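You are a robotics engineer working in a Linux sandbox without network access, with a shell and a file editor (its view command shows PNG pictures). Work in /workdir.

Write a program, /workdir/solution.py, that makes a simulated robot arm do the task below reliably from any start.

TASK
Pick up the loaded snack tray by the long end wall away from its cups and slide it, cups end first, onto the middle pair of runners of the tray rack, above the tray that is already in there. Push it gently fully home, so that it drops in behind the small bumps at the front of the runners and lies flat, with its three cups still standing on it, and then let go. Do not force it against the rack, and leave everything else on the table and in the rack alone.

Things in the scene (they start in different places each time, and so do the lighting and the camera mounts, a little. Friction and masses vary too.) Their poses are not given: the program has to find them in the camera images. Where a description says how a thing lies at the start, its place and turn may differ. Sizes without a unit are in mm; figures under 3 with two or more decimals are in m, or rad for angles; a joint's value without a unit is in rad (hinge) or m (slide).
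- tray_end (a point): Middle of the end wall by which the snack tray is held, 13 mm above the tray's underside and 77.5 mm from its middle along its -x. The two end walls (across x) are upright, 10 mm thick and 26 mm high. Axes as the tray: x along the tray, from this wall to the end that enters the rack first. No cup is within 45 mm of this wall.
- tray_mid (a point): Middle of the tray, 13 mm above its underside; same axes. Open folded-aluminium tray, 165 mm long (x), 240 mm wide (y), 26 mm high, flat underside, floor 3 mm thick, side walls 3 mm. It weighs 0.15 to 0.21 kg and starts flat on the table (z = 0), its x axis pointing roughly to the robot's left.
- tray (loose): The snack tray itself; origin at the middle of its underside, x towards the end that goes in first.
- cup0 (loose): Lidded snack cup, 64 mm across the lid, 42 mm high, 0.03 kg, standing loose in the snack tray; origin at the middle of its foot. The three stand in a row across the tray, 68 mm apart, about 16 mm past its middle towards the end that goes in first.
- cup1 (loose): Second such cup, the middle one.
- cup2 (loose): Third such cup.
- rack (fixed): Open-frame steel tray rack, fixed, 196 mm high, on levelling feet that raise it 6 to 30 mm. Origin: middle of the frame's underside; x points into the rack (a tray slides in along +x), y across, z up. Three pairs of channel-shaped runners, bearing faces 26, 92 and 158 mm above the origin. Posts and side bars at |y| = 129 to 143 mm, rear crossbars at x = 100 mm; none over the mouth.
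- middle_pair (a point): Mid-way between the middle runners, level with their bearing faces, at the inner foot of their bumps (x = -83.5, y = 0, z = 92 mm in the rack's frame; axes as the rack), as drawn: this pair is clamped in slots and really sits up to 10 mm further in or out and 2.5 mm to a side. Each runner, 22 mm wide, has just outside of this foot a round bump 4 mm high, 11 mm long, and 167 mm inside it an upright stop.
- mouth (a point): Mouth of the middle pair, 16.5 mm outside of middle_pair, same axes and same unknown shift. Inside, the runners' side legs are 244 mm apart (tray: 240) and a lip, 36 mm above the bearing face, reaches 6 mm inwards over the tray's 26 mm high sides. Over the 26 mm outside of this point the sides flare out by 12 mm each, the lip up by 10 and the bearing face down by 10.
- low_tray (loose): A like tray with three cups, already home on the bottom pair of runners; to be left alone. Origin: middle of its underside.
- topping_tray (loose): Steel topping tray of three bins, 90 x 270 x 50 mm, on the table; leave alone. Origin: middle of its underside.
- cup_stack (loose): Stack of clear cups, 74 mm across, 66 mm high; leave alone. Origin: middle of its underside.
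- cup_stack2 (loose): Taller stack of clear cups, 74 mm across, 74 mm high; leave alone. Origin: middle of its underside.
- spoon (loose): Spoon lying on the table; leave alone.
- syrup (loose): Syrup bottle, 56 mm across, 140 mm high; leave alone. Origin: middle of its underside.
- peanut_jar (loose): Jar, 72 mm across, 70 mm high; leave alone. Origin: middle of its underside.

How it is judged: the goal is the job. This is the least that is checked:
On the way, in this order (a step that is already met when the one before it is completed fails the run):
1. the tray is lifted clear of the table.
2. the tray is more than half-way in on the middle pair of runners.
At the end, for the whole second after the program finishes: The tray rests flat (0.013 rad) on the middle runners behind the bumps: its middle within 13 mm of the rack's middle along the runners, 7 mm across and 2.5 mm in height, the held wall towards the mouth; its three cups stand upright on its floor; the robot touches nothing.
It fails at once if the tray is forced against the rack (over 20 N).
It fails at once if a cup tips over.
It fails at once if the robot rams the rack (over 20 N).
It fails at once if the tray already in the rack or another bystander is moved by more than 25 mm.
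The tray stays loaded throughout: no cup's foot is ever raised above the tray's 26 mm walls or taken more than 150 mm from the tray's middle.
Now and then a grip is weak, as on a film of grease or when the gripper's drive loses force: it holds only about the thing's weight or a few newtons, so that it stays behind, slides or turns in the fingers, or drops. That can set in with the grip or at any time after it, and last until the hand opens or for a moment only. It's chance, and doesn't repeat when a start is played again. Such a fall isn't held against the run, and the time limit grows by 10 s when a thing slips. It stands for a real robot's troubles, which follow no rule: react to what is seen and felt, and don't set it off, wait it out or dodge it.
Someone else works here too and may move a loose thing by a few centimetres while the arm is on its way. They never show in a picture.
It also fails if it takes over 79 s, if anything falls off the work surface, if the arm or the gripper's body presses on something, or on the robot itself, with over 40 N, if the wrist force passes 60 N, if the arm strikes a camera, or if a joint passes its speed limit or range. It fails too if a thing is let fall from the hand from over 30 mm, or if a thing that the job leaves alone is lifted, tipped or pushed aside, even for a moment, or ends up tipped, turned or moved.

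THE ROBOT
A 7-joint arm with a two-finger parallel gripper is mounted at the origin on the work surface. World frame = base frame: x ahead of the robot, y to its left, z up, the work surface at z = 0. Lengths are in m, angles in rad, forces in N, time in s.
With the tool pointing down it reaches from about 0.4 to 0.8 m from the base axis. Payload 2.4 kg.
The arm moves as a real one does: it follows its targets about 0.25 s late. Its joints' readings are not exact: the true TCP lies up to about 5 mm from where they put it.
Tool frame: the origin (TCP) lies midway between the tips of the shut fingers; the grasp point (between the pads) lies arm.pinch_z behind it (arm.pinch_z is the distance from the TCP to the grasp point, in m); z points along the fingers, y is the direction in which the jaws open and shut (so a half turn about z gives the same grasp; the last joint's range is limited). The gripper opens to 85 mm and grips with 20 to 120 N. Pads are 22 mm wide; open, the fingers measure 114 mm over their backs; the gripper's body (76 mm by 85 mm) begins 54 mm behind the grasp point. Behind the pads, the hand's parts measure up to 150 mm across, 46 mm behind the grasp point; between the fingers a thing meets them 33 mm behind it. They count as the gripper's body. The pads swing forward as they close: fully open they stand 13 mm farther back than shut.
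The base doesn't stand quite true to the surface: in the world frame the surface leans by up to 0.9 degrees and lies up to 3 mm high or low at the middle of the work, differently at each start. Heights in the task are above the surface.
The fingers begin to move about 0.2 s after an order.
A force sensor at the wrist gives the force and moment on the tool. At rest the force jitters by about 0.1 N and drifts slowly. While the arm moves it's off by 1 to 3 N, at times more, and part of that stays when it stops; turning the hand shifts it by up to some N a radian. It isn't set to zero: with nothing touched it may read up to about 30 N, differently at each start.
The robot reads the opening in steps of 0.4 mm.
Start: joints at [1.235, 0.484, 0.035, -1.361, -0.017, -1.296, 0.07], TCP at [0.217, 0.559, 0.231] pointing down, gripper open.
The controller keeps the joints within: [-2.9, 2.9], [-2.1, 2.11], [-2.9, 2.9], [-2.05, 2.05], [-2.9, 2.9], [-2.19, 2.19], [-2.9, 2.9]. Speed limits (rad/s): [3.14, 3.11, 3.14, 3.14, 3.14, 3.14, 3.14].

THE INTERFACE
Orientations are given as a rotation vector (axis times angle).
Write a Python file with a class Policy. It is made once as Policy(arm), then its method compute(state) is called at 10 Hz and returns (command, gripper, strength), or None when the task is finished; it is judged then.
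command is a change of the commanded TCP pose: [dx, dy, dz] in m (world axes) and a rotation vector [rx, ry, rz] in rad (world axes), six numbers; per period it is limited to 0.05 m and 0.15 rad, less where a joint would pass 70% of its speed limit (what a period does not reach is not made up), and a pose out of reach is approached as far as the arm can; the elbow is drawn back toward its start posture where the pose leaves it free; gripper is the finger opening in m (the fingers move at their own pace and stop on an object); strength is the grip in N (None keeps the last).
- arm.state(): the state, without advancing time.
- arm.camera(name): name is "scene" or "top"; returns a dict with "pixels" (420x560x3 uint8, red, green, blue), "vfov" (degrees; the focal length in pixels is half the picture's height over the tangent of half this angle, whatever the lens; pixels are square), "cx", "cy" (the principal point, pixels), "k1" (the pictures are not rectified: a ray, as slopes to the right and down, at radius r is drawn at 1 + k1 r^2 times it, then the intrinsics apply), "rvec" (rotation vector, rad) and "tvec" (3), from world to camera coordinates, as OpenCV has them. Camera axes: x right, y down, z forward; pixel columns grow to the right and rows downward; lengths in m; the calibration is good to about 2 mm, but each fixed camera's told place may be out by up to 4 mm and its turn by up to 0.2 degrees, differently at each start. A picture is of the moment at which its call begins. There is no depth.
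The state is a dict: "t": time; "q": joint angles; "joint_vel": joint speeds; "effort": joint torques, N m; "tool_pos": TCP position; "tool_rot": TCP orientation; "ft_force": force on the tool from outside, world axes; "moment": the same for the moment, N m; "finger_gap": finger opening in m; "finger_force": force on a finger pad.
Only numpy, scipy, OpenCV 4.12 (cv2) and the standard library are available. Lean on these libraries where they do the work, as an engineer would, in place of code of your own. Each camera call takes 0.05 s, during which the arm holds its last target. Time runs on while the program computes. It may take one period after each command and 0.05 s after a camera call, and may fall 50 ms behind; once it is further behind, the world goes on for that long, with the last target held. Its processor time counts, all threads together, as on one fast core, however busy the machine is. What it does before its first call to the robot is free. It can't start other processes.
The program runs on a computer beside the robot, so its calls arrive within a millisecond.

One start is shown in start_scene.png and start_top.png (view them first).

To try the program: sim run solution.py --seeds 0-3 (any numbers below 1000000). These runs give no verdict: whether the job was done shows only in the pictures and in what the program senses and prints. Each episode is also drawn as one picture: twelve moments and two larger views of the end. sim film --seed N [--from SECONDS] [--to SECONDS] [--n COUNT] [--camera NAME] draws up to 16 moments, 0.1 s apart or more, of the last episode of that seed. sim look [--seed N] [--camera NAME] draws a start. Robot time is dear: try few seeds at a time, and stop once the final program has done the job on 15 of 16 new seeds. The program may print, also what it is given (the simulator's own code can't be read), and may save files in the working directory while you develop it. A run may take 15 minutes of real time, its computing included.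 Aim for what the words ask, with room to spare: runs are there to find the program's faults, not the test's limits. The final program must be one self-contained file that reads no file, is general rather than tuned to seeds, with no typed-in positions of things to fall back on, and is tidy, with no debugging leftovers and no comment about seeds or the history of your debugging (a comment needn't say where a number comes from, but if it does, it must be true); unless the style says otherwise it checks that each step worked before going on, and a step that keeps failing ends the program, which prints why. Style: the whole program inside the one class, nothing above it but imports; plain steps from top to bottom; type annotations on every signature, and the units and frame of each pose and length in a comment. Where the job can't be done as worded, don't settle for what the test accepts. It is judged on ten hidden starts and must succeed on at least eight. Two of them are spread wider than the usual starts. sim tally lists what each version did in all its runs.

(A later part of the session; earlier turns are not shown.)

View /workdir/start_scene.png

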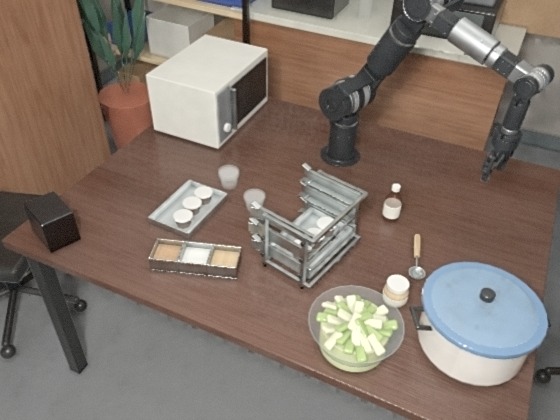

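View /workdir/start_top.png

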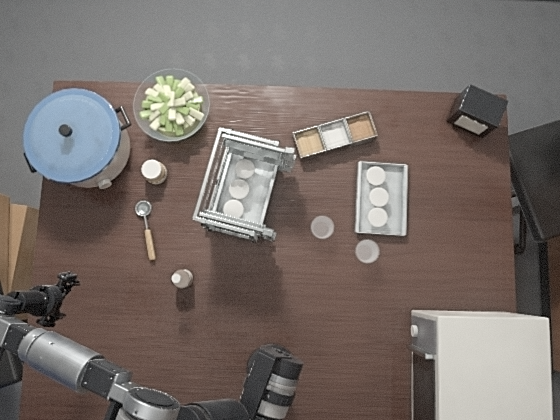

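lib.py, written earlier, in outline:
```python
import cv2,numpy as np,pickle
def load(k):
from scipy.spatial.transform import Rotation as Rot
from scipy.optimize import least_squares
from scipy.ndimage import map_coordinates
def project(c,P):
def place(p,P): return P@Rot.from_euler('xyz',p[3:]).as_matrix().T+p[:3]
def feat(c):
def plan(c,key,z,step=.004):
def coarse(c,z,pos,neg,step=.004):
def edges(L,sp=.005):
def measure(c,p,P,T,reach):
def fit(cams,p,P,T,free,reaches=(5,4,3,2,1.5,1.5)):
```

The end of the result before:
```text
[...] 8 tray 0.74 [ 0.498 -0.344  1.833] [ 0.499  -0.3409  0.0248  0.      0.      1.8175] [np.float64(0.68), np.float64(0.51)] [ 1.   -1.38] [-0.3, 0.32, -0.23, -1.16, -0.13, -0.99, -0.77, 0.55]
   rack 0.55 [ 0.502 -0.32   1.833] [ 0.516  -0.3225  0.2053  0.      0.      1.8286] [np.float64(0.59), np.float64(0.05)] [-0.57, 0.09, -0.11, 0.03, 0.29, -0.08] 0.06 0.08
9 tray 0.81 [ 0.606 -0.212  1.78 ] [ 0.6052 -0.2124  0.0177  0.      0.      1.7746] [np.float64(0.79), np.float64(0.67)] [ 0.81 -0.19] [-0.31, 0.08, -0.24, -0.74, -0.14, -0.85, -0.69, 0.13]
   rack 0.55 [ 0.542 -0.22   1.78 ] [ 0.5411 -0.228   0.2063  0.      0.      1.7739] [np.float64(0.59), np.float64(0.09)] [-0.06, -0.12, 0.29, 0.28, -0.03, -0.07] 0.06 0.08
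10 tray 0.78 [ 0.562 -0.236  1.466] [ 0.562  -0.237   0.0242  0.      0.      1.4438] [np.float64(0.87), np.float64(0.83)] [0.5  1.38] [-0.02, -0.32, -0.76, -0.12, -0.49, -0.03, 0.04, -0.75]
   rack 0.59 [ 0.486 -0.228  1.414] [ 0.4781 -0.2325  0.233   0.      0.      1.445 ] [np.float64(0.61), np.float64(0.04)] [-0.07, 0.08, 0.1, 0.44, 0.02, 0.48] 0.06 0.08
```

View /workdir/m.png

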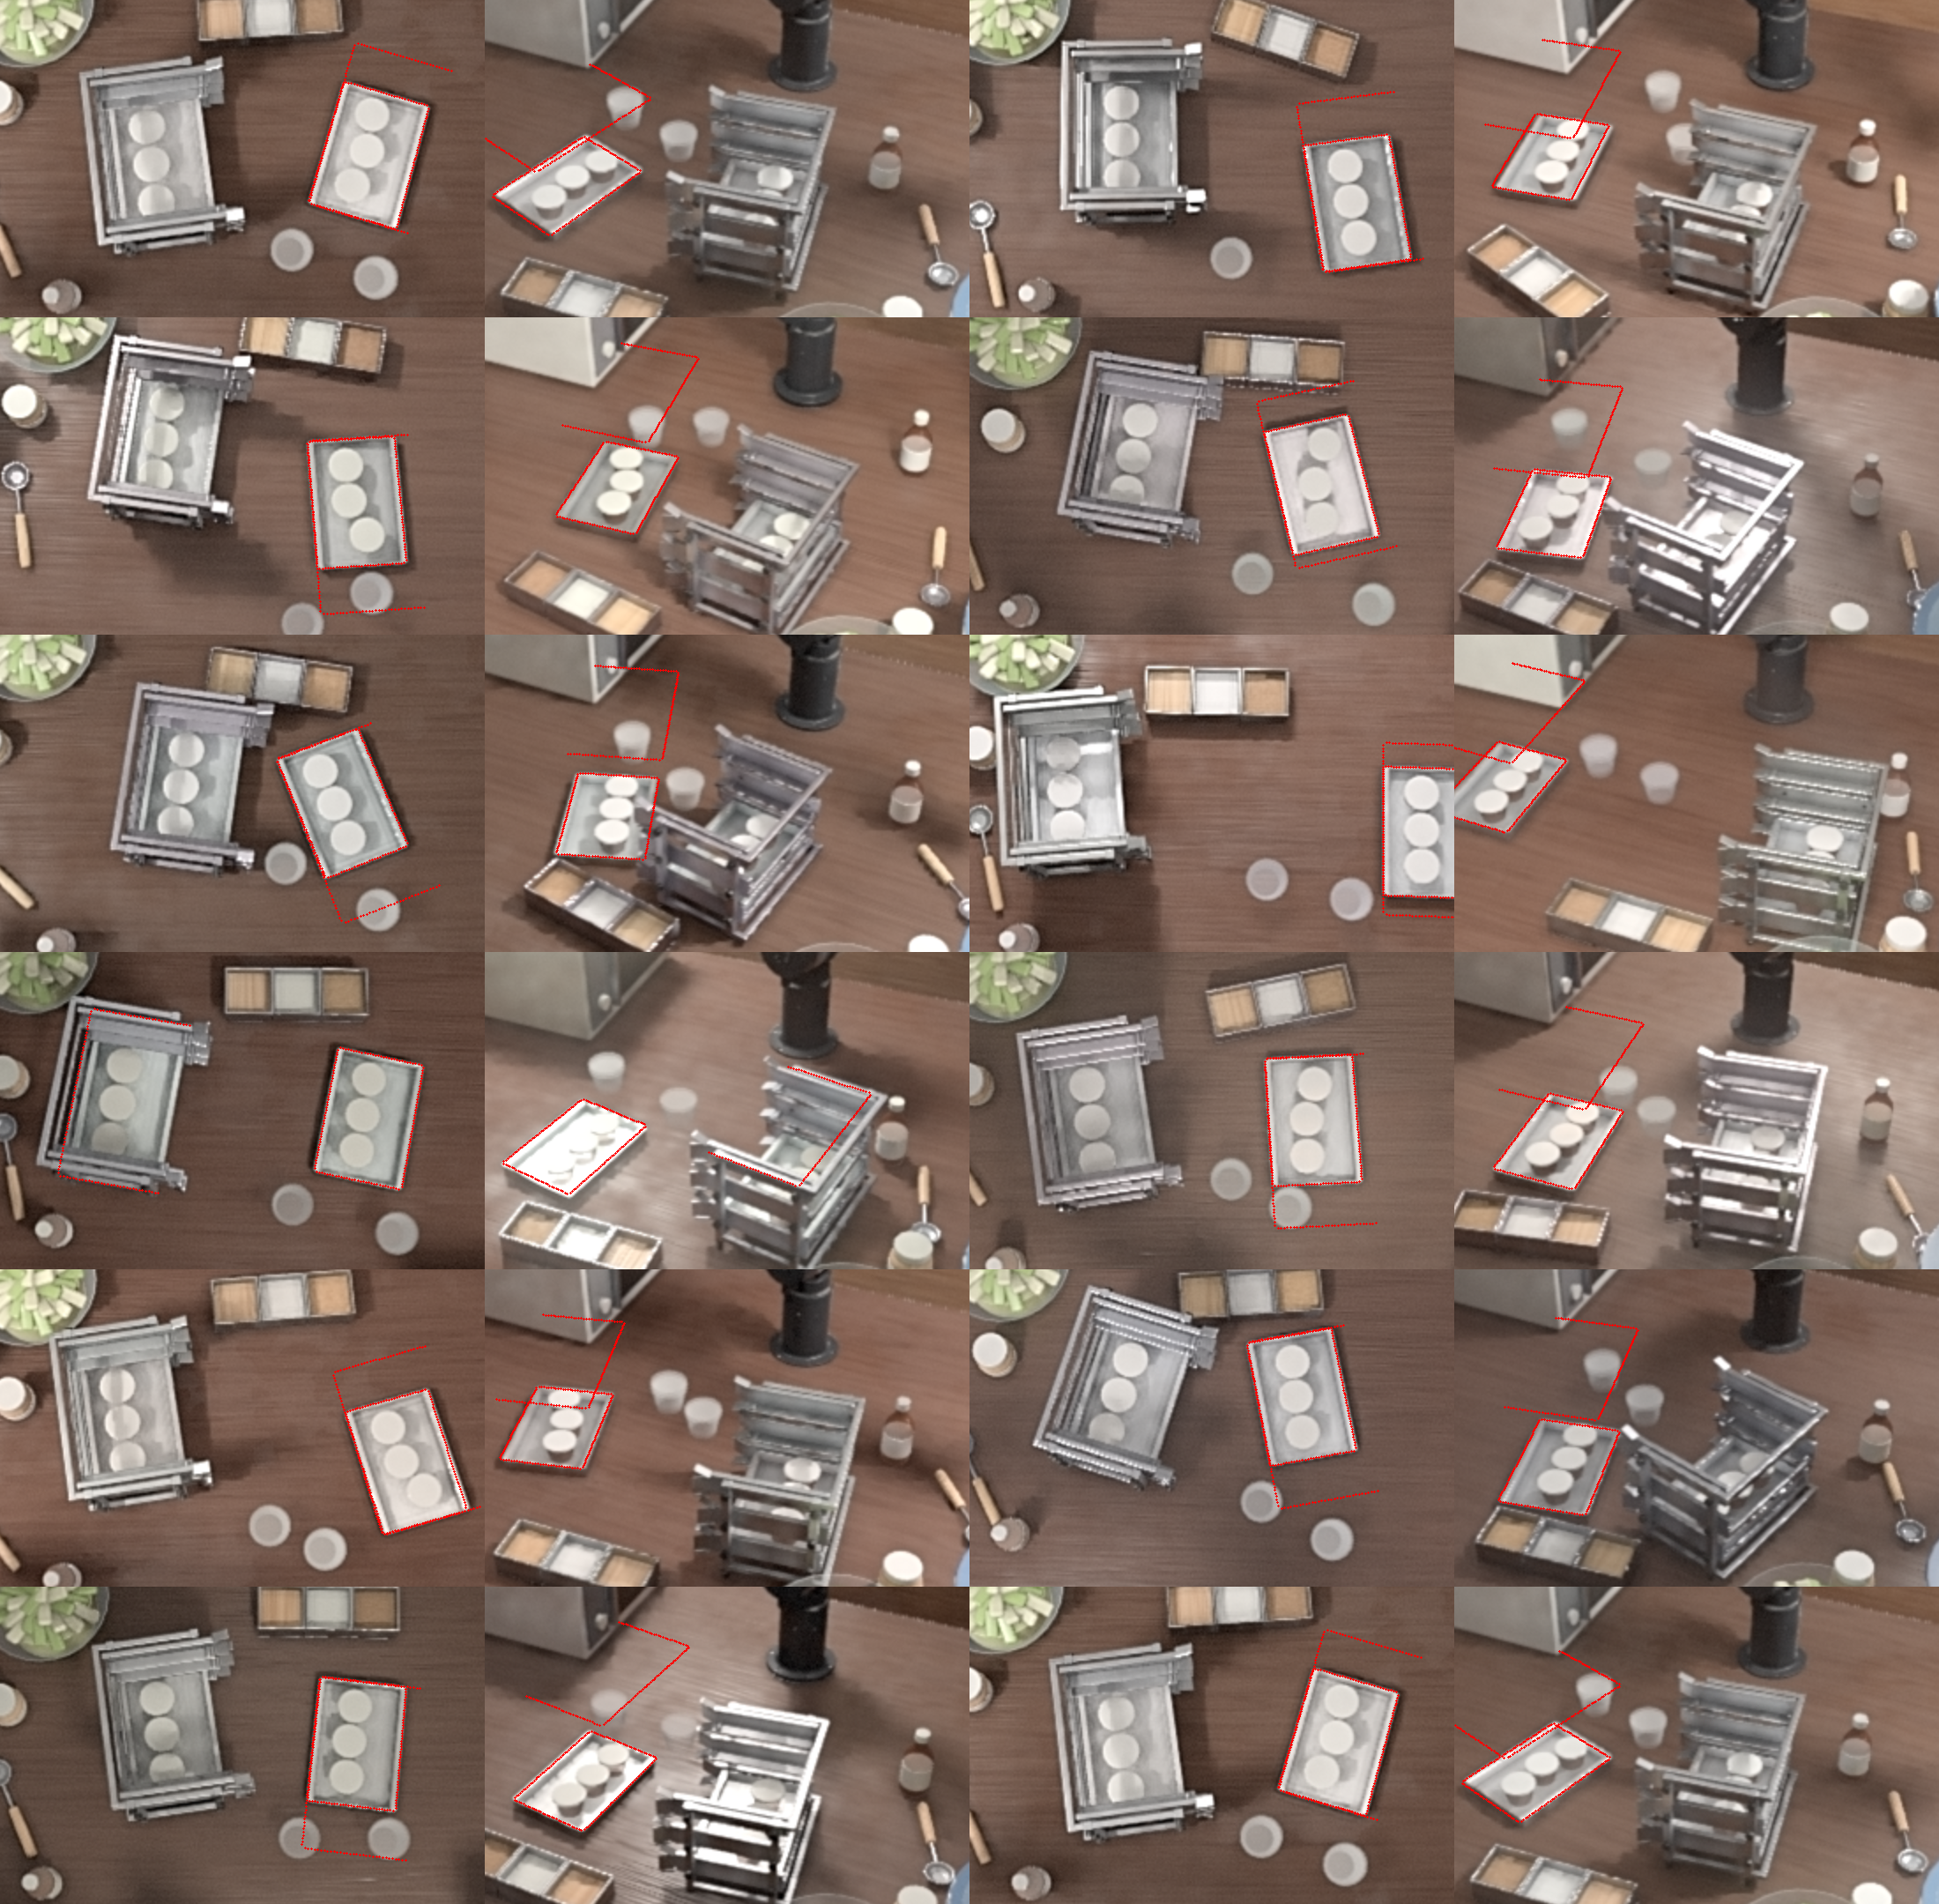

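```bash
cd /workdir; cat >> lib.py <<'E'
def search(c,poses,P,T):
    """best of poses by summed oriented gradient"""
    m=cv2.GaussianBlur(c['metal'].astype(np.float32),(0,0),.7)
    gx=cv2.Sobel(m,cv2.CV_32F,1,0)/8;gy=cv2.Sobel(m,cv2.CV_32F,0,1)/8
    R=Rot.from_euler('xyz',poses[:,3:]).as_matrix()
    uv=project(c,P@R.transpose(0,2,1)+poses[:,None,:3]).astype(np.float32)
    p=poses[len(poses)//2]
    t=project(c,place(p,P+T*.001))-project(c,place(p,P)); t/=np.linalg.norm(t,axis=1,keepdims=True)
    g=cv2.remap(gx,uv[...,0],uv[...,1],1)*t[:,1]-cv2.remap(gy,uv[...,0],uv[...,1],1)*t[:,0]
    s=np.tanh(g/20).mean(1)
    return poses[s.argmax()],s.max()
def grid(p,**k):
    G=np.stack(np.meshgrid(*[k.get(n,[0.]) for n in 'x y z a b w'.split()],indexing='ij'),-1).reshape(-1,6)
    return p+G
E
cat > t2.py <<'E'
from lib import *
import time
tray=[((-78,-120,0),(78,-120,0)),((82.5,-115,0),(82.5,115,0)),((78,120,0),(-78,120,0)),((-82.5,115,0),(-82.5,-115,0))]
rack=[((-60,-141,0),(100,-141,0)),((105,-136,0),(105,136,0)),((100,141,0),(-60,141,0)),((95,110,0),(95,-110,0))]
ims=[];poses=[];avg=[]
for k in range(11):
    C=load(k);[feat(c) for c in C.values()];cams=list(C.values());top,sc=cams
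    s,p=coarse(C['top'],.026,[(-.0825,.0825,0,.12)],[(-.105,.105,0,.142)])
    P,T,I=edges(tray); p1,q=fit(cams[:1],p,P,T,[0,1,5])
    for r in (5,3,2,1.5,1.5):
        tg,n,ok,d=measure(sc,p1,P,T,r)
        o=least_squares(lambda v:(n@v-d)[ok],[0,0],loss='cauchy',f_scale=r/4).x; sc['cx']+=o[0];sc['cy']+=o[1]
    print(k,'shift',np.round([sc['cx']-280.03,sc['cy']-207.4],2),[measure(c,p1,P,T,1.5)[3][I==i].mean().round(2).item() for c in cams for i in range(4)])
    cv2.fillConvexPoly(top['grey'],cv2.convexHull(project(top,place(p1,P)).astype(np.int32)),0)
    s2,r=coarse(C['top'],.214,[(-.07,.105,0,.141)],[(-.08,.125,0,.16),(-.12,-.09,0,.07)])
    P2,T2,I=edges(rack,.01)
    g=np.arange(-.033,.0331,.003)
    r0,s3=search(top,grid(r,x=g,y=g,w=np.radians(np.arange(-6,6.1,1.5))),P2,T2)
    r1,_=fit(cams[:1],r0,P2,T2,[0,1,5],(2,1.5))
    cp=-cv2.Rodrigues(np.array(top['rvec']))[0].T@top['tvec']; ray=np.r_[(r1[:3]-cp)/(r1[2]-cp[2]),0,0,0]
    r1,s4=search(sc,r1+np.arange(-.03,.03,.001)[:,None]*ray,P2,T2)
    r1,q=fit(cams,r1,P2,T2,[0,1,2,5],(2,1.5,1.5))
    print('   rack',np.round([s2,s3,s4],2),(r-r1)[[0,1,5]].round(3),r1.round(4),q,[measure(c,r1,P2,T2,1.5)[3][I==i].mean().round(2).item() for c in cams for i in range(4)])
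    poses.append(r1)
    row=[]
    g=np.arange(-170,171)/1e3;G=np.stack(np.broadcast_arrays(g[None],g[:,None],0),-1)
    a=[]
    for c in cams:
        uv=project(c,place(r1,G)).astype(np.float32);a.append(cv2.remap(c['metal'].astype(np.float32),uv[...,0],uv[...,1],cv2.INTER_CUBIC))
        im=cv2.resize(c['pixels'][...,::-1].clip(0,255).astype(np.uint8),None,fx=2,fy=2)
        for u in np.vstack([project(c,place(p1,P)),project(c,place(r1,P2))]): cv2.circle(im,tuple((u*2+.5).round().astype(int).tolist()),1,(0,0,255),-1)
        row.append(im[220:580,300:780])
    avg.append(np.hstack(a))
    ims.append(np.hstack(row))
ims.append(ims[0])
cv2.imwrite('m.png',np.vstack([np.hstack(ims[i:i+2]) for i in range(0,12,2)]))
A=np.median(avg,0);np.save('avg.npy',A)
cv2.imwrite('z.png',cv2.resize(A,None,fx=2.5,fy=2.5).clip(0,255).astype(np.uint8))
E
python3 t2.py
```

View /workdir/m.png

View /workdir/z.png

```text
0 shift [ 2.07 -2.26] [-0.29, -0.3, -0.27, -0.3, -0.14, 0.02, -0.11, 0.02]
   rack [0.57 0.96 0.8 ] [ 0.001  0.004 -0.031] [0.541  0.1004 0.2259 0.     0.     1.7062] [np.float64(0.99), np.float64(0.81)] [-0.26, -0.24, -0.4, -0.32, -0.28, -0.24, -0.27, -0.36]
1 shift [2.17 1.52] [-0.27, -0.38, -0.22, -0.28, -0.09, -0.04, -0.09, -0.04]
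   rack [0.58 0.98 0.69] [ 0.002  0.003 -0.035] [0.5841 0.1052 0.2213 0.     0.     1.606 ] [np.float64(0.88), np.float64(0.9)] [-0.15, -0.54, -0.36, -0.01, -0.23, 0.15, 0.01, -0.33]
2 shift [0.23 1.47] [-0.24, -0.26, -0.26, -0.28, 0.17, -0.15, 0.28, -0.16]
   rack [0.54 1.   0.62] [-0.005 -0.031  0.017] [0.591  0.1193 0.2059 0.     0.     1.4493] [np.float64(0.96), np.float64(0.9)] [-0.29, -0.02, -0.27, 0.03, 0.12, 0.17, 0.26, 0.16]
3 shift [ 0.16 -0.68] [-0.24, -0.19, -0.25, -0.2, -0.73, -0.24, -0.28, -0.14]
   rack [0.5  0.97 0.95] [ 0.003 -0.001 -0.   ] [0.5874 0.1053 0.2131 0.     0.     1.4139] [np.float64(0.91), np.float64(0.67)] [-0.4, -0.08, -0.47, -0.3, 0.01, -0.28, -1.46, -0.61]
4 shift [-1.75  0.66] [-0.14, -0.26, -0.14, -0.19, -0.23, -0.09, -0.21, -0.04]
   rack [0.6  0.96 0.55] [-0.003 -0.002 -0.005] [0.5527 0.0536 0.2038 0.     0.     1.4191] [np.float64(0.96), np.float64(0.53)] [-0.26, 0.03, -0.0, -0.26, 0.14, -0.54, -1.17, 0.83]
5 shift [1.3  0.15] [-0.18, 0.05, -0.22, 0.05, -0.03, 0.03, -0.04, 0.04]
   rack [0.53 0.97 0.69] [-0.019 -0.033 -0.01 ] [0.545  0.229  0.212  0.     0.     1.6852] [np.float64(0.83), np.float64(0.85)] [-0.87, -0.04, -0.31, -0.14, 0.06, 0.23, 0.02, 0.23]
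6 shift [-0.79  0.11] [-0.29, -0.3, -0.32, -0.33, -1.23, -1.49, -0.12, 0.01]
   rack [0.61 0.94 0.89] [-0.014 -0.031 -0.01 ] [0.5557 0.1628 0.216  0.     0.     1.4236] [np.float64(0.72), np.float64(0.79)] [-0.45, 0.0, -0.27, -0.83, 0.01, -0.41, -1.1, -0.1]
7 shift [0.01 0.61] [-0.19, -0.17, -0.06, -0.2, -0.99, -0.33, -0.15, -0.27]
   rack [0.48 0.92 0.93] [-0.001  0.003 -0.008] [0.5354 0.1527 0.2227 0.     0.     1.736 ] [np.float64(0.96), np.float64(0.74)] [-0.27, -0.2, -0.49, -0.3, -1.38, 0.26, 0.05, 0.09]
8 shift [ 2.01 -0.14] [-0.25, -0.73, -0.23, -0.22, -0.77, -0.23, -0.18, -0.21]
   rack [0.5  0.95 0.86] [-0.025  0.     0.025] [0.575  0.1638 0.2182 0.     0.     1.7029] [np.float64(0.98), np.float64(0.56)] [-0.15, -0.18, -0.11, -0.19, -1.17, -0.68, -0.13, -0.55]
9 shift [0.7  1.69] [-0.07, -0.18, -0.09, -0.2, -0.66, -0.34, -0.28, -0.18]
   rack [0.52 0.96 0.7 ] [-0.004  0.002 -0.033] [0.5823 0.1102 0.2116 0.     0.     1.2901] [np.float64(0.96), np.float64(0.59)] [-0.66, 0.01, -0.13, -0.19, 0.15, -0.07, -1.18, 0.93]
10 shift [-1.06  0.64] [-0.34, -0.17, -0.33, -0.21, -0.23, -0.49, -0.25, -0.33]
   rack [0.57 0.96 0.95] [-0.003  0.    -0.037] [0.5733 0.1117 0.2014 0.     0.     1.7127] [np.float64(0.85), np.float64(0.65)] [-0.3, -0.09, -0.78, -0.31, -0.15, -0.16, -1.04, -0.89]
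```

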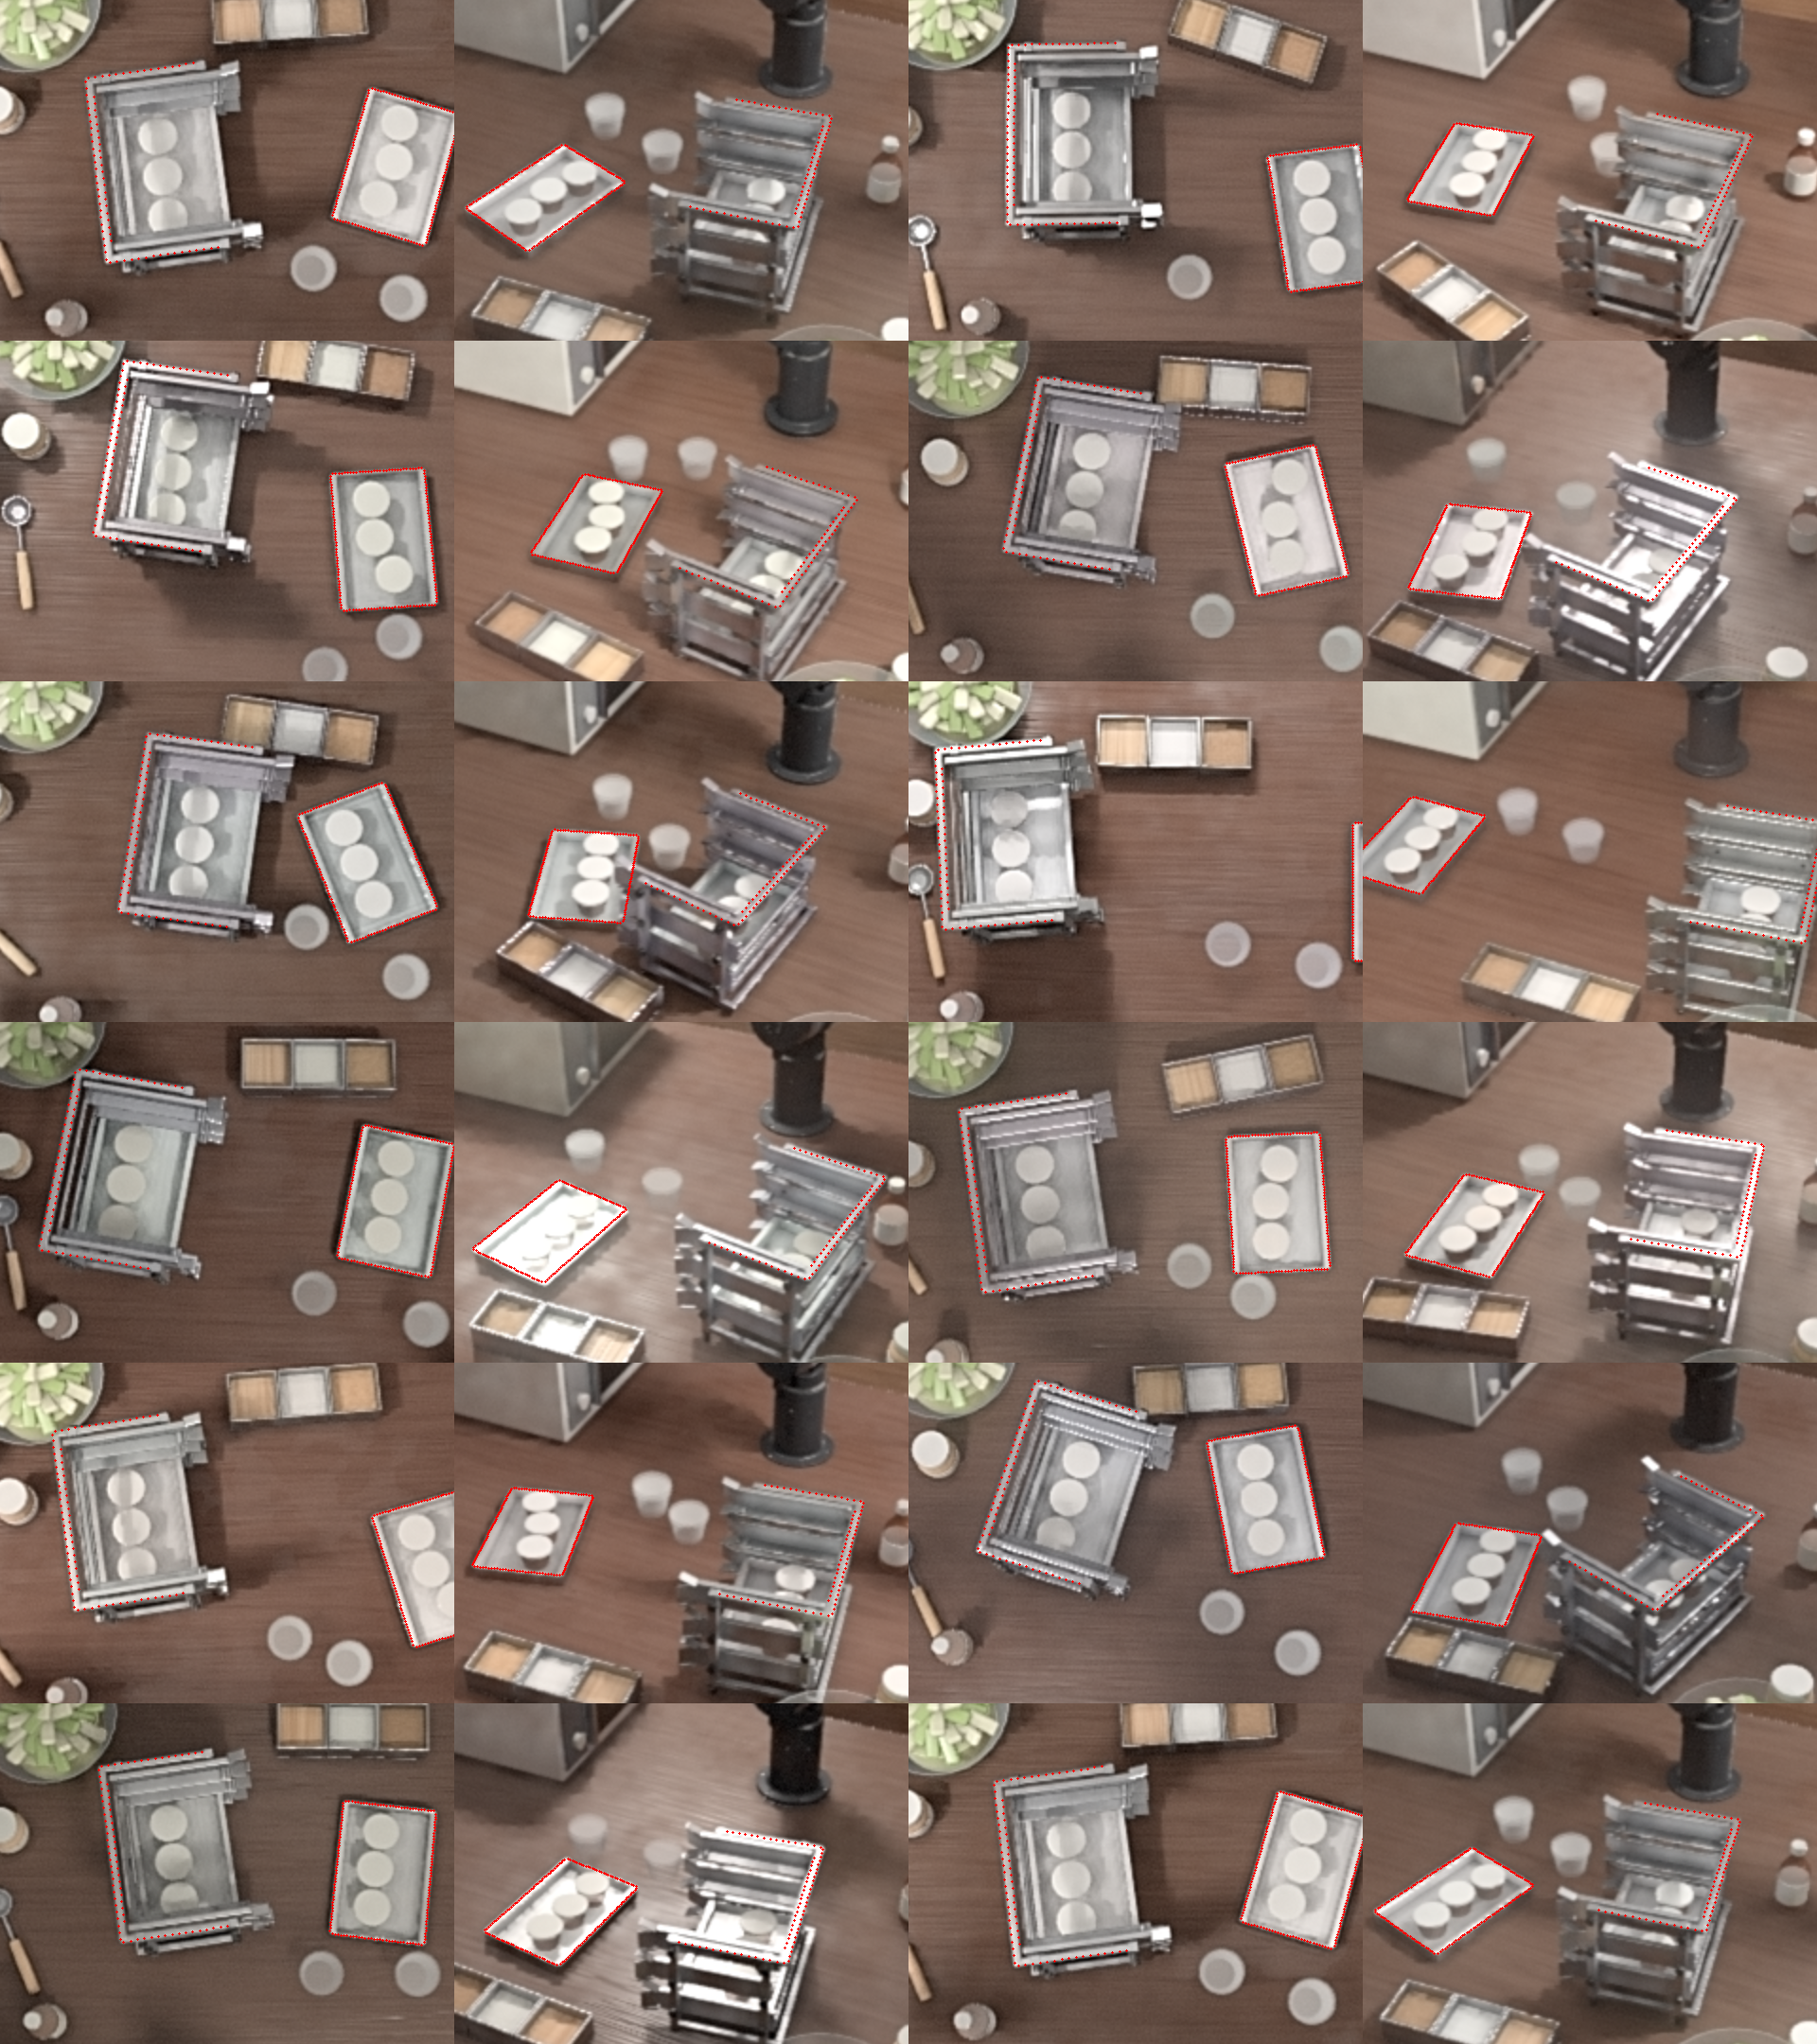

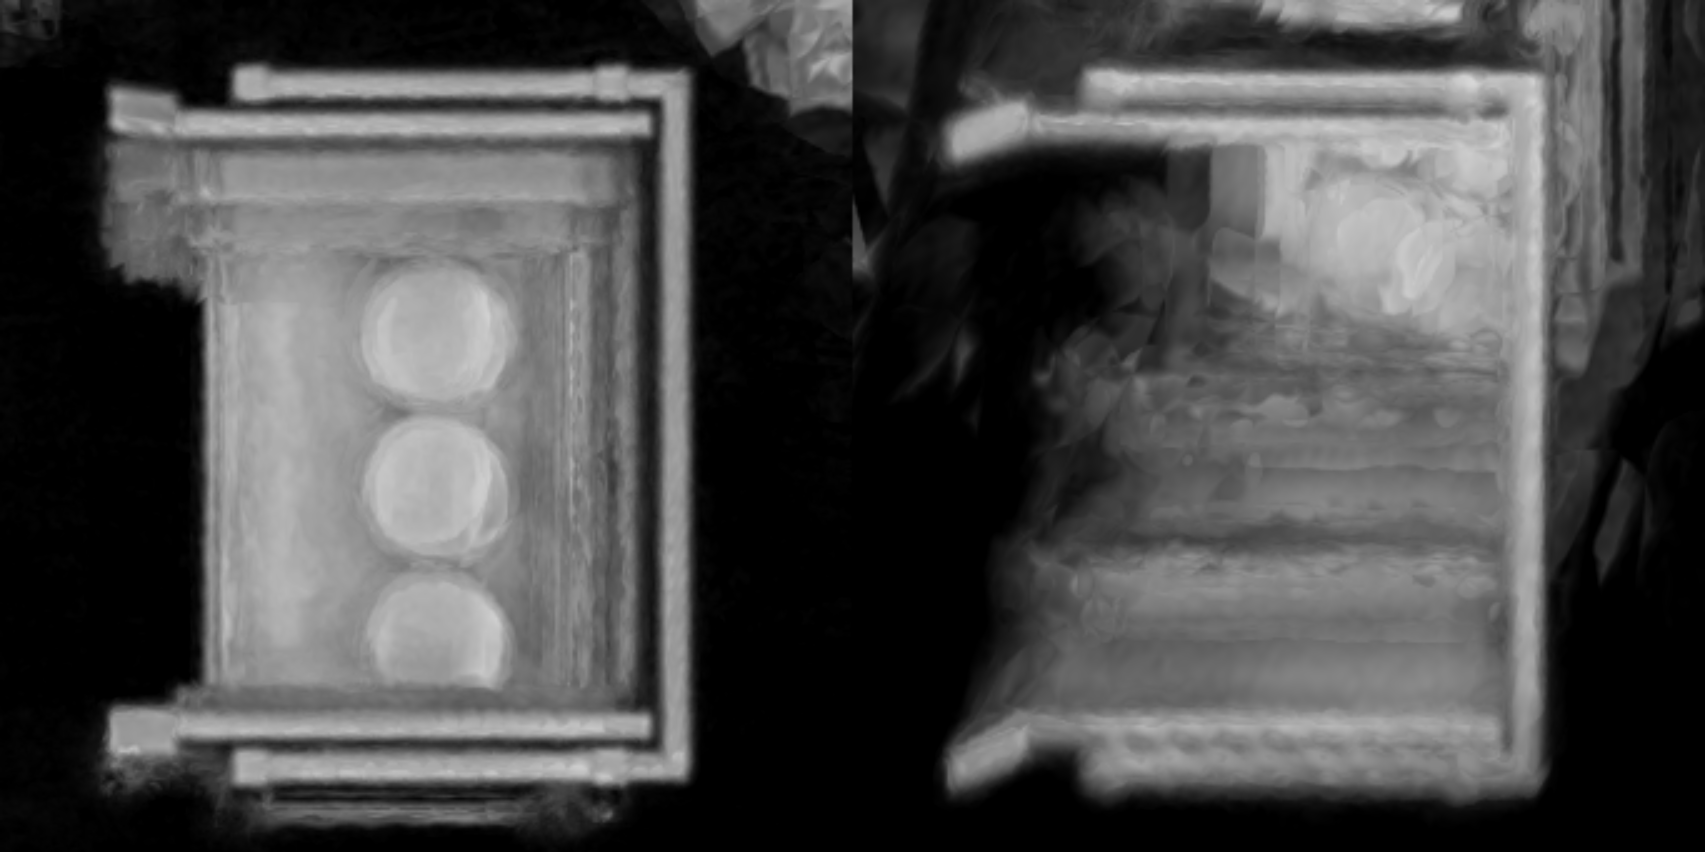

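```bash
cd /workdir; cat > vision.txt <<'E'
    # ------------------------------------------------------------------ vision

    def rotation(self, pose: np.ndarray) -> Rotation:
        """Body-to-world rotation of a pose (or of a stack of poses)."""
        return Rotation.from_rotvec(pose[..., 3:] * [1, 1, 0]) * Rotation.from_rotvec(pose[..., 3:] * [0, 0, 1])

    def place(self, pose: np.ndarray, points: np.ndarray) -> np.ndarray:
        """Points (m, body frame) of a body at this pose, in the world frame."""
        return self.rotation(pose).apply(points) + pose[:3]

    def project(self, view: dict, points: np.ndarray) -> np.ndarray:
        """Pixels (column, row) of points (m, world frame)."""
        seen = (points - view["eye"]) @ view["axes"].T  # m, camera frame
        slope = seen[..., :2] / seen[..., 2:]
        return slope * (1 + view["k1"] * (slope ** 2).sum(-1, keepdims=True)) * view["focal"] + view["centre"]

    def sample(self, image: np.ndarray, pixels: np.ndarray) -> np.ndarray:
        """Image values at a two-dimensional array of sub-pixel (column, row) places."""
        return cv2.remap(image, pixels.astype(np.float32), None, cv2.INTER_CUBIC)

    def plane(self, height: float) -> np.ndarray:
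        """Grid of points (m, world frame) over the arm's reach, at this height (m)."""
        x, y = np.arange(0.2, 1.0, self.CELL), np.arange(-0.75, 0.6, self.CELL)
        return np.stack(np.broadcast_arrays(x[:, None], y[None], height), -1)

    def look(self) -> list[dict]:
        """Take the top and the scene picture, each filtered to show grey metal against the red wood."""
        views = []
        for name, shot in [(name, self.arm.camera(name)) for name in ("top", "scene")]:
            red, green, _ = cv2.split(shot["pixels"].astype(np.float32))
            axes = Rotation.from_rotvec(shot["rvec"]).as_matrix()
            view = {"name": name, "axes": axes, "eye": -axes.T @ shot["tvec"], "k1": shot["k1"],
                    "focal": len(red) / 2 / np.tan(np.radians(shot["vfov"]) / 2),
                    "centre": np.array([shot["cx"], shot["cy"]]) + (self.scene_shift if name == "scene" else 0)}
            hue = green / (red + 1)
            wood = float(np.percentile(self.sample(hue, self.project(view, self.plane(0.0)[:160:4, 40::4])), 35))
            view["metal"] = (green - wood * red) / (1 - wood)  # 0 on wood, the brightness on metal
            view["grey"] = np.clip((hue - wood) / (1 - wood), 0, 1)  # 0 on wood, 1 on metal
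            views.append(view)
        return views

    def outline(self, edges: list) -> np.ndarray:
        """Points along edges (mm, body frame), and each point moved 1 mm along its edge; m, body frame."""
        points = []
        for start, end in np.array(edges, float) / 1000:
            length = np.linalg.norm(end - start)
            along = np.linspace(start, end, int(length / 0.006))
            points.append([along, along + (end - start) / length * 0.001])
        return np.pad(np.concatenate(points, axis=1), [(0, 0), (0, 0), (0, 1)])

    def match_patch(self, view: dict, height: float, metal: list, wood: list) -> np.ndarray:
        """Rough pose of a level shape at this height (m) that is metal in some boxes and wood in others.

        A box is (x from, x to, |y| below), in mm in the body frame.
        """
        grid = self.plane(height)
        image = self.sample(view["grey"], self.project(view, grid))
        half = 48  # cells
        dx, dy = np.mgrid[-half:half + 1, -half:half + 1] * self.CELL * 1000  # mm, world axes
        found = []
        for yaw in np.radians(np.arange(39, 142, 3)):  # both bodies point roughly to the robot's left
            x, y = dx * np.cos(yaw) + dy * np.sin(yaw), abs(dy * np.cos(yaw) - dx * np.sin(yaw))
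            inside, around = (np.any([(x > a) & (x < b) & (y < c) for a, b, c in boxes], 0) for boxes in (metal, wood))
            around &= ~inside
            template = (inside / inside.sum() - around / around.sum()).astype(np.float32)
            _, score, _, (column, row) = cv2.minMaxLoc(cv2.matchTemplate(image, template, cv2.TM_CCORR))
            found.append([score, *grid[row + half, column + half], 0, 0, yaw])
        return np.array(max(found)[1:])

    def trace(self, view: dict, pose: np.ndarray, outline: np.ndarray) -> tuple[np.ndarray, np.ndarray, np.ndarray]:
        """An outline's pixels, its normals in the picture (towards the metal) and a weight for each point.

        An edge that faces the camera counts less, as the shiny side below it blurs it.
        """
        here, ahead = self.place(pose, outline[0]), self.place(pose, outline[1])  # m, world frame
        pixels = self.project(view, here)
        along = self.project(view, ahead) - pixels
        along /= np.linalg.norm(along, axis=1, keepdims=True)
        sight = view["eye"] - here
        facing = np.cross(ahead - here, sight)[:, 2] / 0.001 / np.linalg.norm(sight, axis=1) < -0.2
        return pixels, along[:, ::-1] * [1, -1], np.where(facing & (view["name"] == "scene"), 0.3, 1.0)

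    def best_pose(self, view: dict, poses: np.ndarray, outline: np.ndarray) -> np.ndarray:
        """The one of these similar poses whose outline lies best on the picture's edges."""
        _, normal, weight = self.trace(view, poses.mean(0), outline)
        smooth = cv2.GaussianBlur(view["metal"], (0, 0), 0.7)
        pixels = self.project(view, outline[0] @ self.rotation(poses).as_matrix().transpose(0, 2, 1) + poses[:, None, :3])
        step = self.sample(smooth, pixels + normal) - self.sample(smooth, pixels - normal)
        return poses[np.argmax(np.tanh(step / 40) @ weight)]

    def poses_around(self, pose: np.ndarray, distance: float, turn: float) -> np.ndarray:
        """Poses within a level distance (m) and a turn (rad) of this one."""
        shifts, turns = np.arange(-distance, distance + 1e-6, 0.003), np.arange(-turn, turn + 1e-6, 0.025)
        return pose + np.stack(np.meshgrid(shifts, shifts, 0, 0, 0, turns), -1).reshape(-1, 6)

    def find_edges(self, view: dict, pose: np.ndarray, outline: np.ndarray,
                   reach: float) -> tuple[np.ndarray, np.ndarray, np.ndarray]:
        """The picture's edges within a reach (pixels) of an outline: their pixels, normals and weights."""
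        pixels, normal, weight = self.trace(view, pose, outline)
        offsets = np.arange(-reach - 0.5, reach + 0.51, 0.25)  # pixels
        across = pixels[:, None] + (offsets[:, None] - self.BLOOM) * normal[:, None]
        profile = sum(self.sample(view["metal"], across + k * normal[:, None, ::-1] * [1, -1]) for k in (-1, 0, 1)) / 3
        rise, offsets = profile[:, 4:] - profile[:, :-4], offsets[2:-2]
        peak, height = offsets[rise.argmax(1)], rise.max(1)
        mass = np.clip(rise - 0.7 * height[:, None], 0, None) * (abs(offsets - peak[:, None]) < 1.1)
        offset = mass @ offsets / (mass.sum(1) + 1e-9)
        return pixels + offset[:, None] * normal, normal, weight * ((height > 10) & (abs(peak) < reach))

    def fit(self, views: list[dict], pose: np.ndarray, outline: np.ndarray, spread: list[float],
            reaches: tuple = (3, 2, 1.5)) -> tuple[np.ndarray, float]:
        """Refine a pose on the edges; also returns the share of the outline found in the first view.

        spread (m and rad) says how well each of the pose's six numbers is known already; 0 holds it fixed.
        """
        def misfit(change: np.ndarray) -> np.ndarray:
            points = self.place(pose + change * spread, outline[0])  # m, world frame
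            gaps = np.concatenate([((self.project(view, points) - pixels) * normal).sum(1) * weight
                                   for view, (pixels, normal, weight) in zip(views, edges)])
            return np.r_[np.sign(gaps) * np.sqrt(np.log1p((gaps * 4 / reach) ** 2)), change]  # Cauchy loss

        change = np.zeros(6)
        for reach in reaches:
            edges = [self.find_edges(view, pose + change * spread, outline, reach) for view in views]
            change = least_squares(misfit, change, max_nfev=6).x
        pose = pose + change * spread
        pixels, _, weight = self.find_edges(views[0], pose, outline, 1.5)
        near = np.linalg.norm(pixels - self.trace(views[0], pose, outline)[0], axis=1) < 0.8
        return pose, float(np.mean(near & (weight > 0)))

    def find_tray(self, top: dict) -> tuple[np.ndarray, float]:
        """Pose of the rim of the tray on the table, and the share of the rim that was seen."""
        rim = self.match_patch(top, self.TRAY_HEIGHT, [(-82, 82, 120)], [(-105, 105, 142)])
        rim = self.best_pose(top, self.poses_around(rim, 0.012, 0.075), self.rim_outline)
        return self.fit([top], rim, self.rim_outline, [0.01, 0.01, 0, 0, 0, 0.05])

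    def align_cameras(self, scene: dict, rim: np.ndarray) -> None:
        """Shift the scene picture so that it shows the tray's rim where the top picture does."""
        for reach in (6, 4, 2, 1.5):  # pixels
            pixels, normal, weight = self.find_edges(scene, rim, self.rim_outline, reach)
            gaps = ((pixels - self.trace(scene, rim, self.rim_outline)[0]) * normal).sum(1)
            shift = np.zeros(2)  # pixels
            for _ in range(8):
                root = weight / np.hypot(1, (gaps - normal @ shift) * 4 / reach)
                shift = np.linalg.lstsq(normal * root[:, None], gaps * root)[0]
            scene["centre"] = scene["centre"] + shift
            self.scene_shift = self.scene_shift + shift

    def find_rack(self, views: list[dict], rim: np.ndarray) -> tuple[np.ndarray, float]:
        """Pose of the rack's top face, and the share of its outline that was seen."""
        top, scene = views
        tray_pixels = self.trace(top, rim, self.rim_outline)[0].astype(np.int32)
        cv2.fillConvexPoly(top["grey"], cv2.convexHull(tray_pixels), 0)
        rack = self.match_patch(top, self.RACK_HEIGHT + 0.018, [(-70, 105, 141)], [(-80, 125, 160), (-120, -90, 70)])
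        rack = self.best_pose(top, self.poses_around(rack, 0.045, 0.1), self.rack_outline[:, ::3])
        rack, _ = self.fit([top], rack, self.rack_outline, [0.01, 0.01, 0, 0, 0, 0.05])
        ray = np.r_[(rack[:3] - top["eye"]) / (rack[2] - top["eye"][2]), 0, 0, 0]  # per m of height
        rack = self.best_pose(scene, rack + np.arange(-0.024, 0.0241, 0.001)[:, None] * ray, self.rack_outline)
        return self.fit(views, rack, self.rack_outline, [0.01, 0.01, 0.01, 0.003, 0.003, 0.05], (2, 1.5, 1.5))
E
cat > head.txt <<'E'
from collections.abc import Generator
from typing import Any

import cv2
import numpy as np
from scipy.optimize import least_squares
from scipy.spatial.transform import Rotation


class Policy:
    TRAY_HEIGHT = 0.026
    RACK_HEIGHT = 0.196
    CELL = 0.004
    BLOOM = 0.2
    RIM_EDGES = [((-78, -120), (78, -120)), ((82.5, -115), (82.5, 115)),
                 ((78, 120), (-78, 120)), ((-82.5, 115), (-82.5, -115))]
    RACK_EDGES = [((-60, -141), (100, -141)), ((105, -136), (105, 136)), ((100, 141), (-60, 141)),
                  ((95, 110), (95, -110)), ((85, -116), (-95, -116)), ((-95, 116), (85, 116))]

    def __init__(self, arm: Any) -> None:
        self.arm = arm
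        self.scene_shift = np.zeros(2)
        self.rim_outline = self.outline(self.RIM_EDGES)
        self.rack_outline = self.outline(self.RACK_EDGES)
        self.steps = self.job() if hasattr(self,'job') else None

E
cat head.txt vision.txt > v.py
cat > t3.py <<'E'
import pickle,time,numpy as np,cv2,sys,glob
import importlib; Policy=importlib.import_module(sys.argv[1]).Policy
cv2.setNumThreads(1)
np.set_printoptions(suppress=True,linewidth=200,precision=4)
class Arm:
    def __init__(s,c): s.c=c
    def camera(s,n): return s.c[n]
for k in range(11):
  d=pickle.load(open(f'data/s{k}.pkl','rb'))
  for c in d['cams']:
    p=Policy(Arm(c));t=time.process_time()
    v=p.look();rim,q=p.find_tray(v[0]);p.align_cameras(v[1],rim);t1=time.process_time();rack,q2=p.find_rack(v,rim);t2=time.process_time()
    r6,_=p.fit(v,rim,p.rim_outline,[.01,.01,.01,.01,.01,.05])
    rf,_=p.fit(v,rack,p.rack_outline,[.01,.01,.01,.01,.01,.05],(2,1.5,1.5))
    print(k,rim[[0,1,5]],round(q,2),p.scene_shift.round(1),rack[[0,1,2,5]],round(q2,2),'tilts',np.degrees([rack[3:5],rf[3:5],r6[3:5]]).round(1).tolist(),r6[2].round(4),round(t1-t,2),round(t2-t1,2))
E
python3 t3.py v
```

```text
0 [ 0.5683 -0.2776  1.2698] 1.0 [ 2.2 -2.2] [0.5404 0.0999 0.2263 1.7039] 0.99 tilts [[0.4, -0.1], [1.0, -0.1], [0.3, -0.2]] 0.0264 0.07 0.25
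0 [ 0.5683 -0.2776  1.27  ] 1.0 [ 2.2 -2.2] [0.5404 0.0999 0.2264 1.704 ] 0.99 tilts [[0.3, -0.1], [0.9, -0.1], [0.2, -0.2]] 0.0263 0.18 0.2
1 [ 0.4879 -0.3135  1.7179] 1.0 [2.2 1.6] [0.5838 0.1053 0.2214 1.6077] 0.94 tilts [[0.5, -0.2], [1.4, -0.4], [0.2, -0.2]] 0.0265 0.19 0.2
1 [ 0.4879 -0.3134  1.7179] 1.0 [2.2 1.6] [0.5839 0.1053 0.2214 1.6074] 0.93 tilts [[0.5, -0.2], [1.4, -0.4], [0.1, -0.2]] 0.0265 0.2 0.19
2 [ 0.4975 -0.2274  1.6576] 1.0 [0.  1.9] [0.5906 0.1196 0.2068 1.4474] 0.98 tilts [[-0.2, -0.5], [-0.5, -0.7], [0.2, -0.5]] 0.0268 0.19 0.2
2 [ 0.4975 -0.2274  1.6576] 1.0 [0.  1.9] [0.5906 0.1195 0.2069 1.4481] 0.98 tilts [[-0.2, -0.5], [-0.5, -0.7], [0.2, -0.5]] 0.0268 0.2 0.2
3 [ 0.5534 -0.2278  1.8   ] 1.0 [ 0.2 -0.8] [0.5869 0.1047 0.2156 1.4171] 0.99 tilts [[-0.0, 0.5], [-0.3, 1.0], [-0.0, 0.4]] 0.0255 0.19 0.2
3 [ 0.5534 -0.2278  1.8002] 1.0 [ 0.2 -0.7] [0.5869 0.1047 0.2157 1.4167] 0.99 tilts [[-0.0, 0.5], [-0.3, 0.9], [-0.0, 0.3]] 0.0256 0.19 0.19
4 [ 0.5314 -0.2242  1.9258] 1.0 [-1.6  0.6] [0.5527 0.0531 0.206  1.4206] 1.0 tilts [[-0.1, 0.3], [-0.5, 0.5], [0.1, 0.2]] 0.0258 0.2 0.19
4 [ 0.5314 -0.2242  1.9255] 1.0 [-1.6  0.6] [0.5527 0.0531 0.206  1.4202] 1.0 tilts [[-0.1, 0.3], [-0.5, 0.5], [0.1, 0.3]] 0.0257 0.2 0.19
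5 [ 0.4979 -0.4149  1.5607] 1.0 [1.4 0.3] [0.5462 0.2288 0.2124 1.6859] 0.98 tilts [[0.1, -0.1], [0.2, -0.1], [0.7, -0.2]] 0.0264 0.19 0.19
5 [ 0.4979 -0.4149  1.5602] 1.0 [1.4 0.3] [0.5462 0.2288 0.2123 1.6854] 0.98 tilts [[0.0, -0.1], [0.1, -0.2], [0.8, -0.2]] 0.0264 0.19 0.2
6 [ 0.5523 -0.2843  1.385 ] 1.0 [-0.6  0.2] [0.5553 0.162  0.2184 1.4227] 0.98 tilts [[-0.5, 0.3], [-1.4, 0.5], [-0.9, 0.6]] 0.0246 0.18 0.19
6 [ 0.5523 -0.2843  1.3853] 1.0 [-0.6  0.3] [0.5553 0.1621 0.2183 1.4225] 0.98 tilts [[-0.5, 0.3], [-1.3, 0.5], [-0.9, 0.6]] 0.0246 0.19 0.19
7 [ 0.5508 -0.2318  1.632 ] 0.98 [-0.1  0.6] [0.5355 0.1528 0.2209 1.7381] 0.96 tilts [[0.1, 0.4], [0.6, 0.6], [-0.2, 0.4]] 0.0254 0.19 0.18
7 [ 0.5508 -0.2318  1.6326] 0.98 [-0.1  0.7] [0.5355 0.1528 0.221  1.7381] 0.96 tilts [[0.1, 0.4], [0.6, 0.7], [-0.1, 0.4]] 0.0254 0.2 0.19
8 [ 0.4996 -0.3433  1.8304] 1.0 [ 1.8 -0.1] [0.575  0.164  0.2173 1.7038] 0.99 tilts [[-0.0, 0.2], [-0.1, 0.3], [-0.7, 0.2]] 0.0255 0.19 0.19
8 [ 0.4996 -0.3433  1.8307] 1.0 [ 1.8 -0.1] [0.575  0.1641 0.2172 1.7041] 0.99 tilts [[-0.0, 0.2], [-0.1, 0.3], [-0.8, 0.2]] 0.0254 0.21 0.21
9 [ 0.604  -0.2127  1.7754] 1.0 [0.7 1.6] [0.5821 0.1093 0.2154 1.2878] 0.94 tilts [[-0.1, 0.5], [-0.8, 0.9], [-0.1, 0.5]] 0.0253 0.19 0.19
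9 [ 0.604  -0.2127  1.7753] 1.0 [0.7 1.7] [0.5821 0.1093 0.2155 1.2882] 0.93 tilts [[-0.1, 0.5], [-0.7, 0.9], [-0.0, 0.5]] 0.0253 0.2 0.19
10 [ 0.5604 -0.2362  1.4447] 1.0 [-1.1  0.5] [0.5721 0.1112 0.2034 1.7133] 0.94 tilts [[-0.2, -0.2], [-0.6, -0.2], [-0.2, -0.1]] 0.026 0.2 0.18
10 [ 0.5604 -0.2362  1.4446] 1.0 [-1.1  0.5] [0.572  0.1112 0.2034 1.7131] 0.94 tilts [[-0.2, -0.2], [-0.6, -0.2], [-0.2, -0.2]] 0.026 0.21 0.2
```

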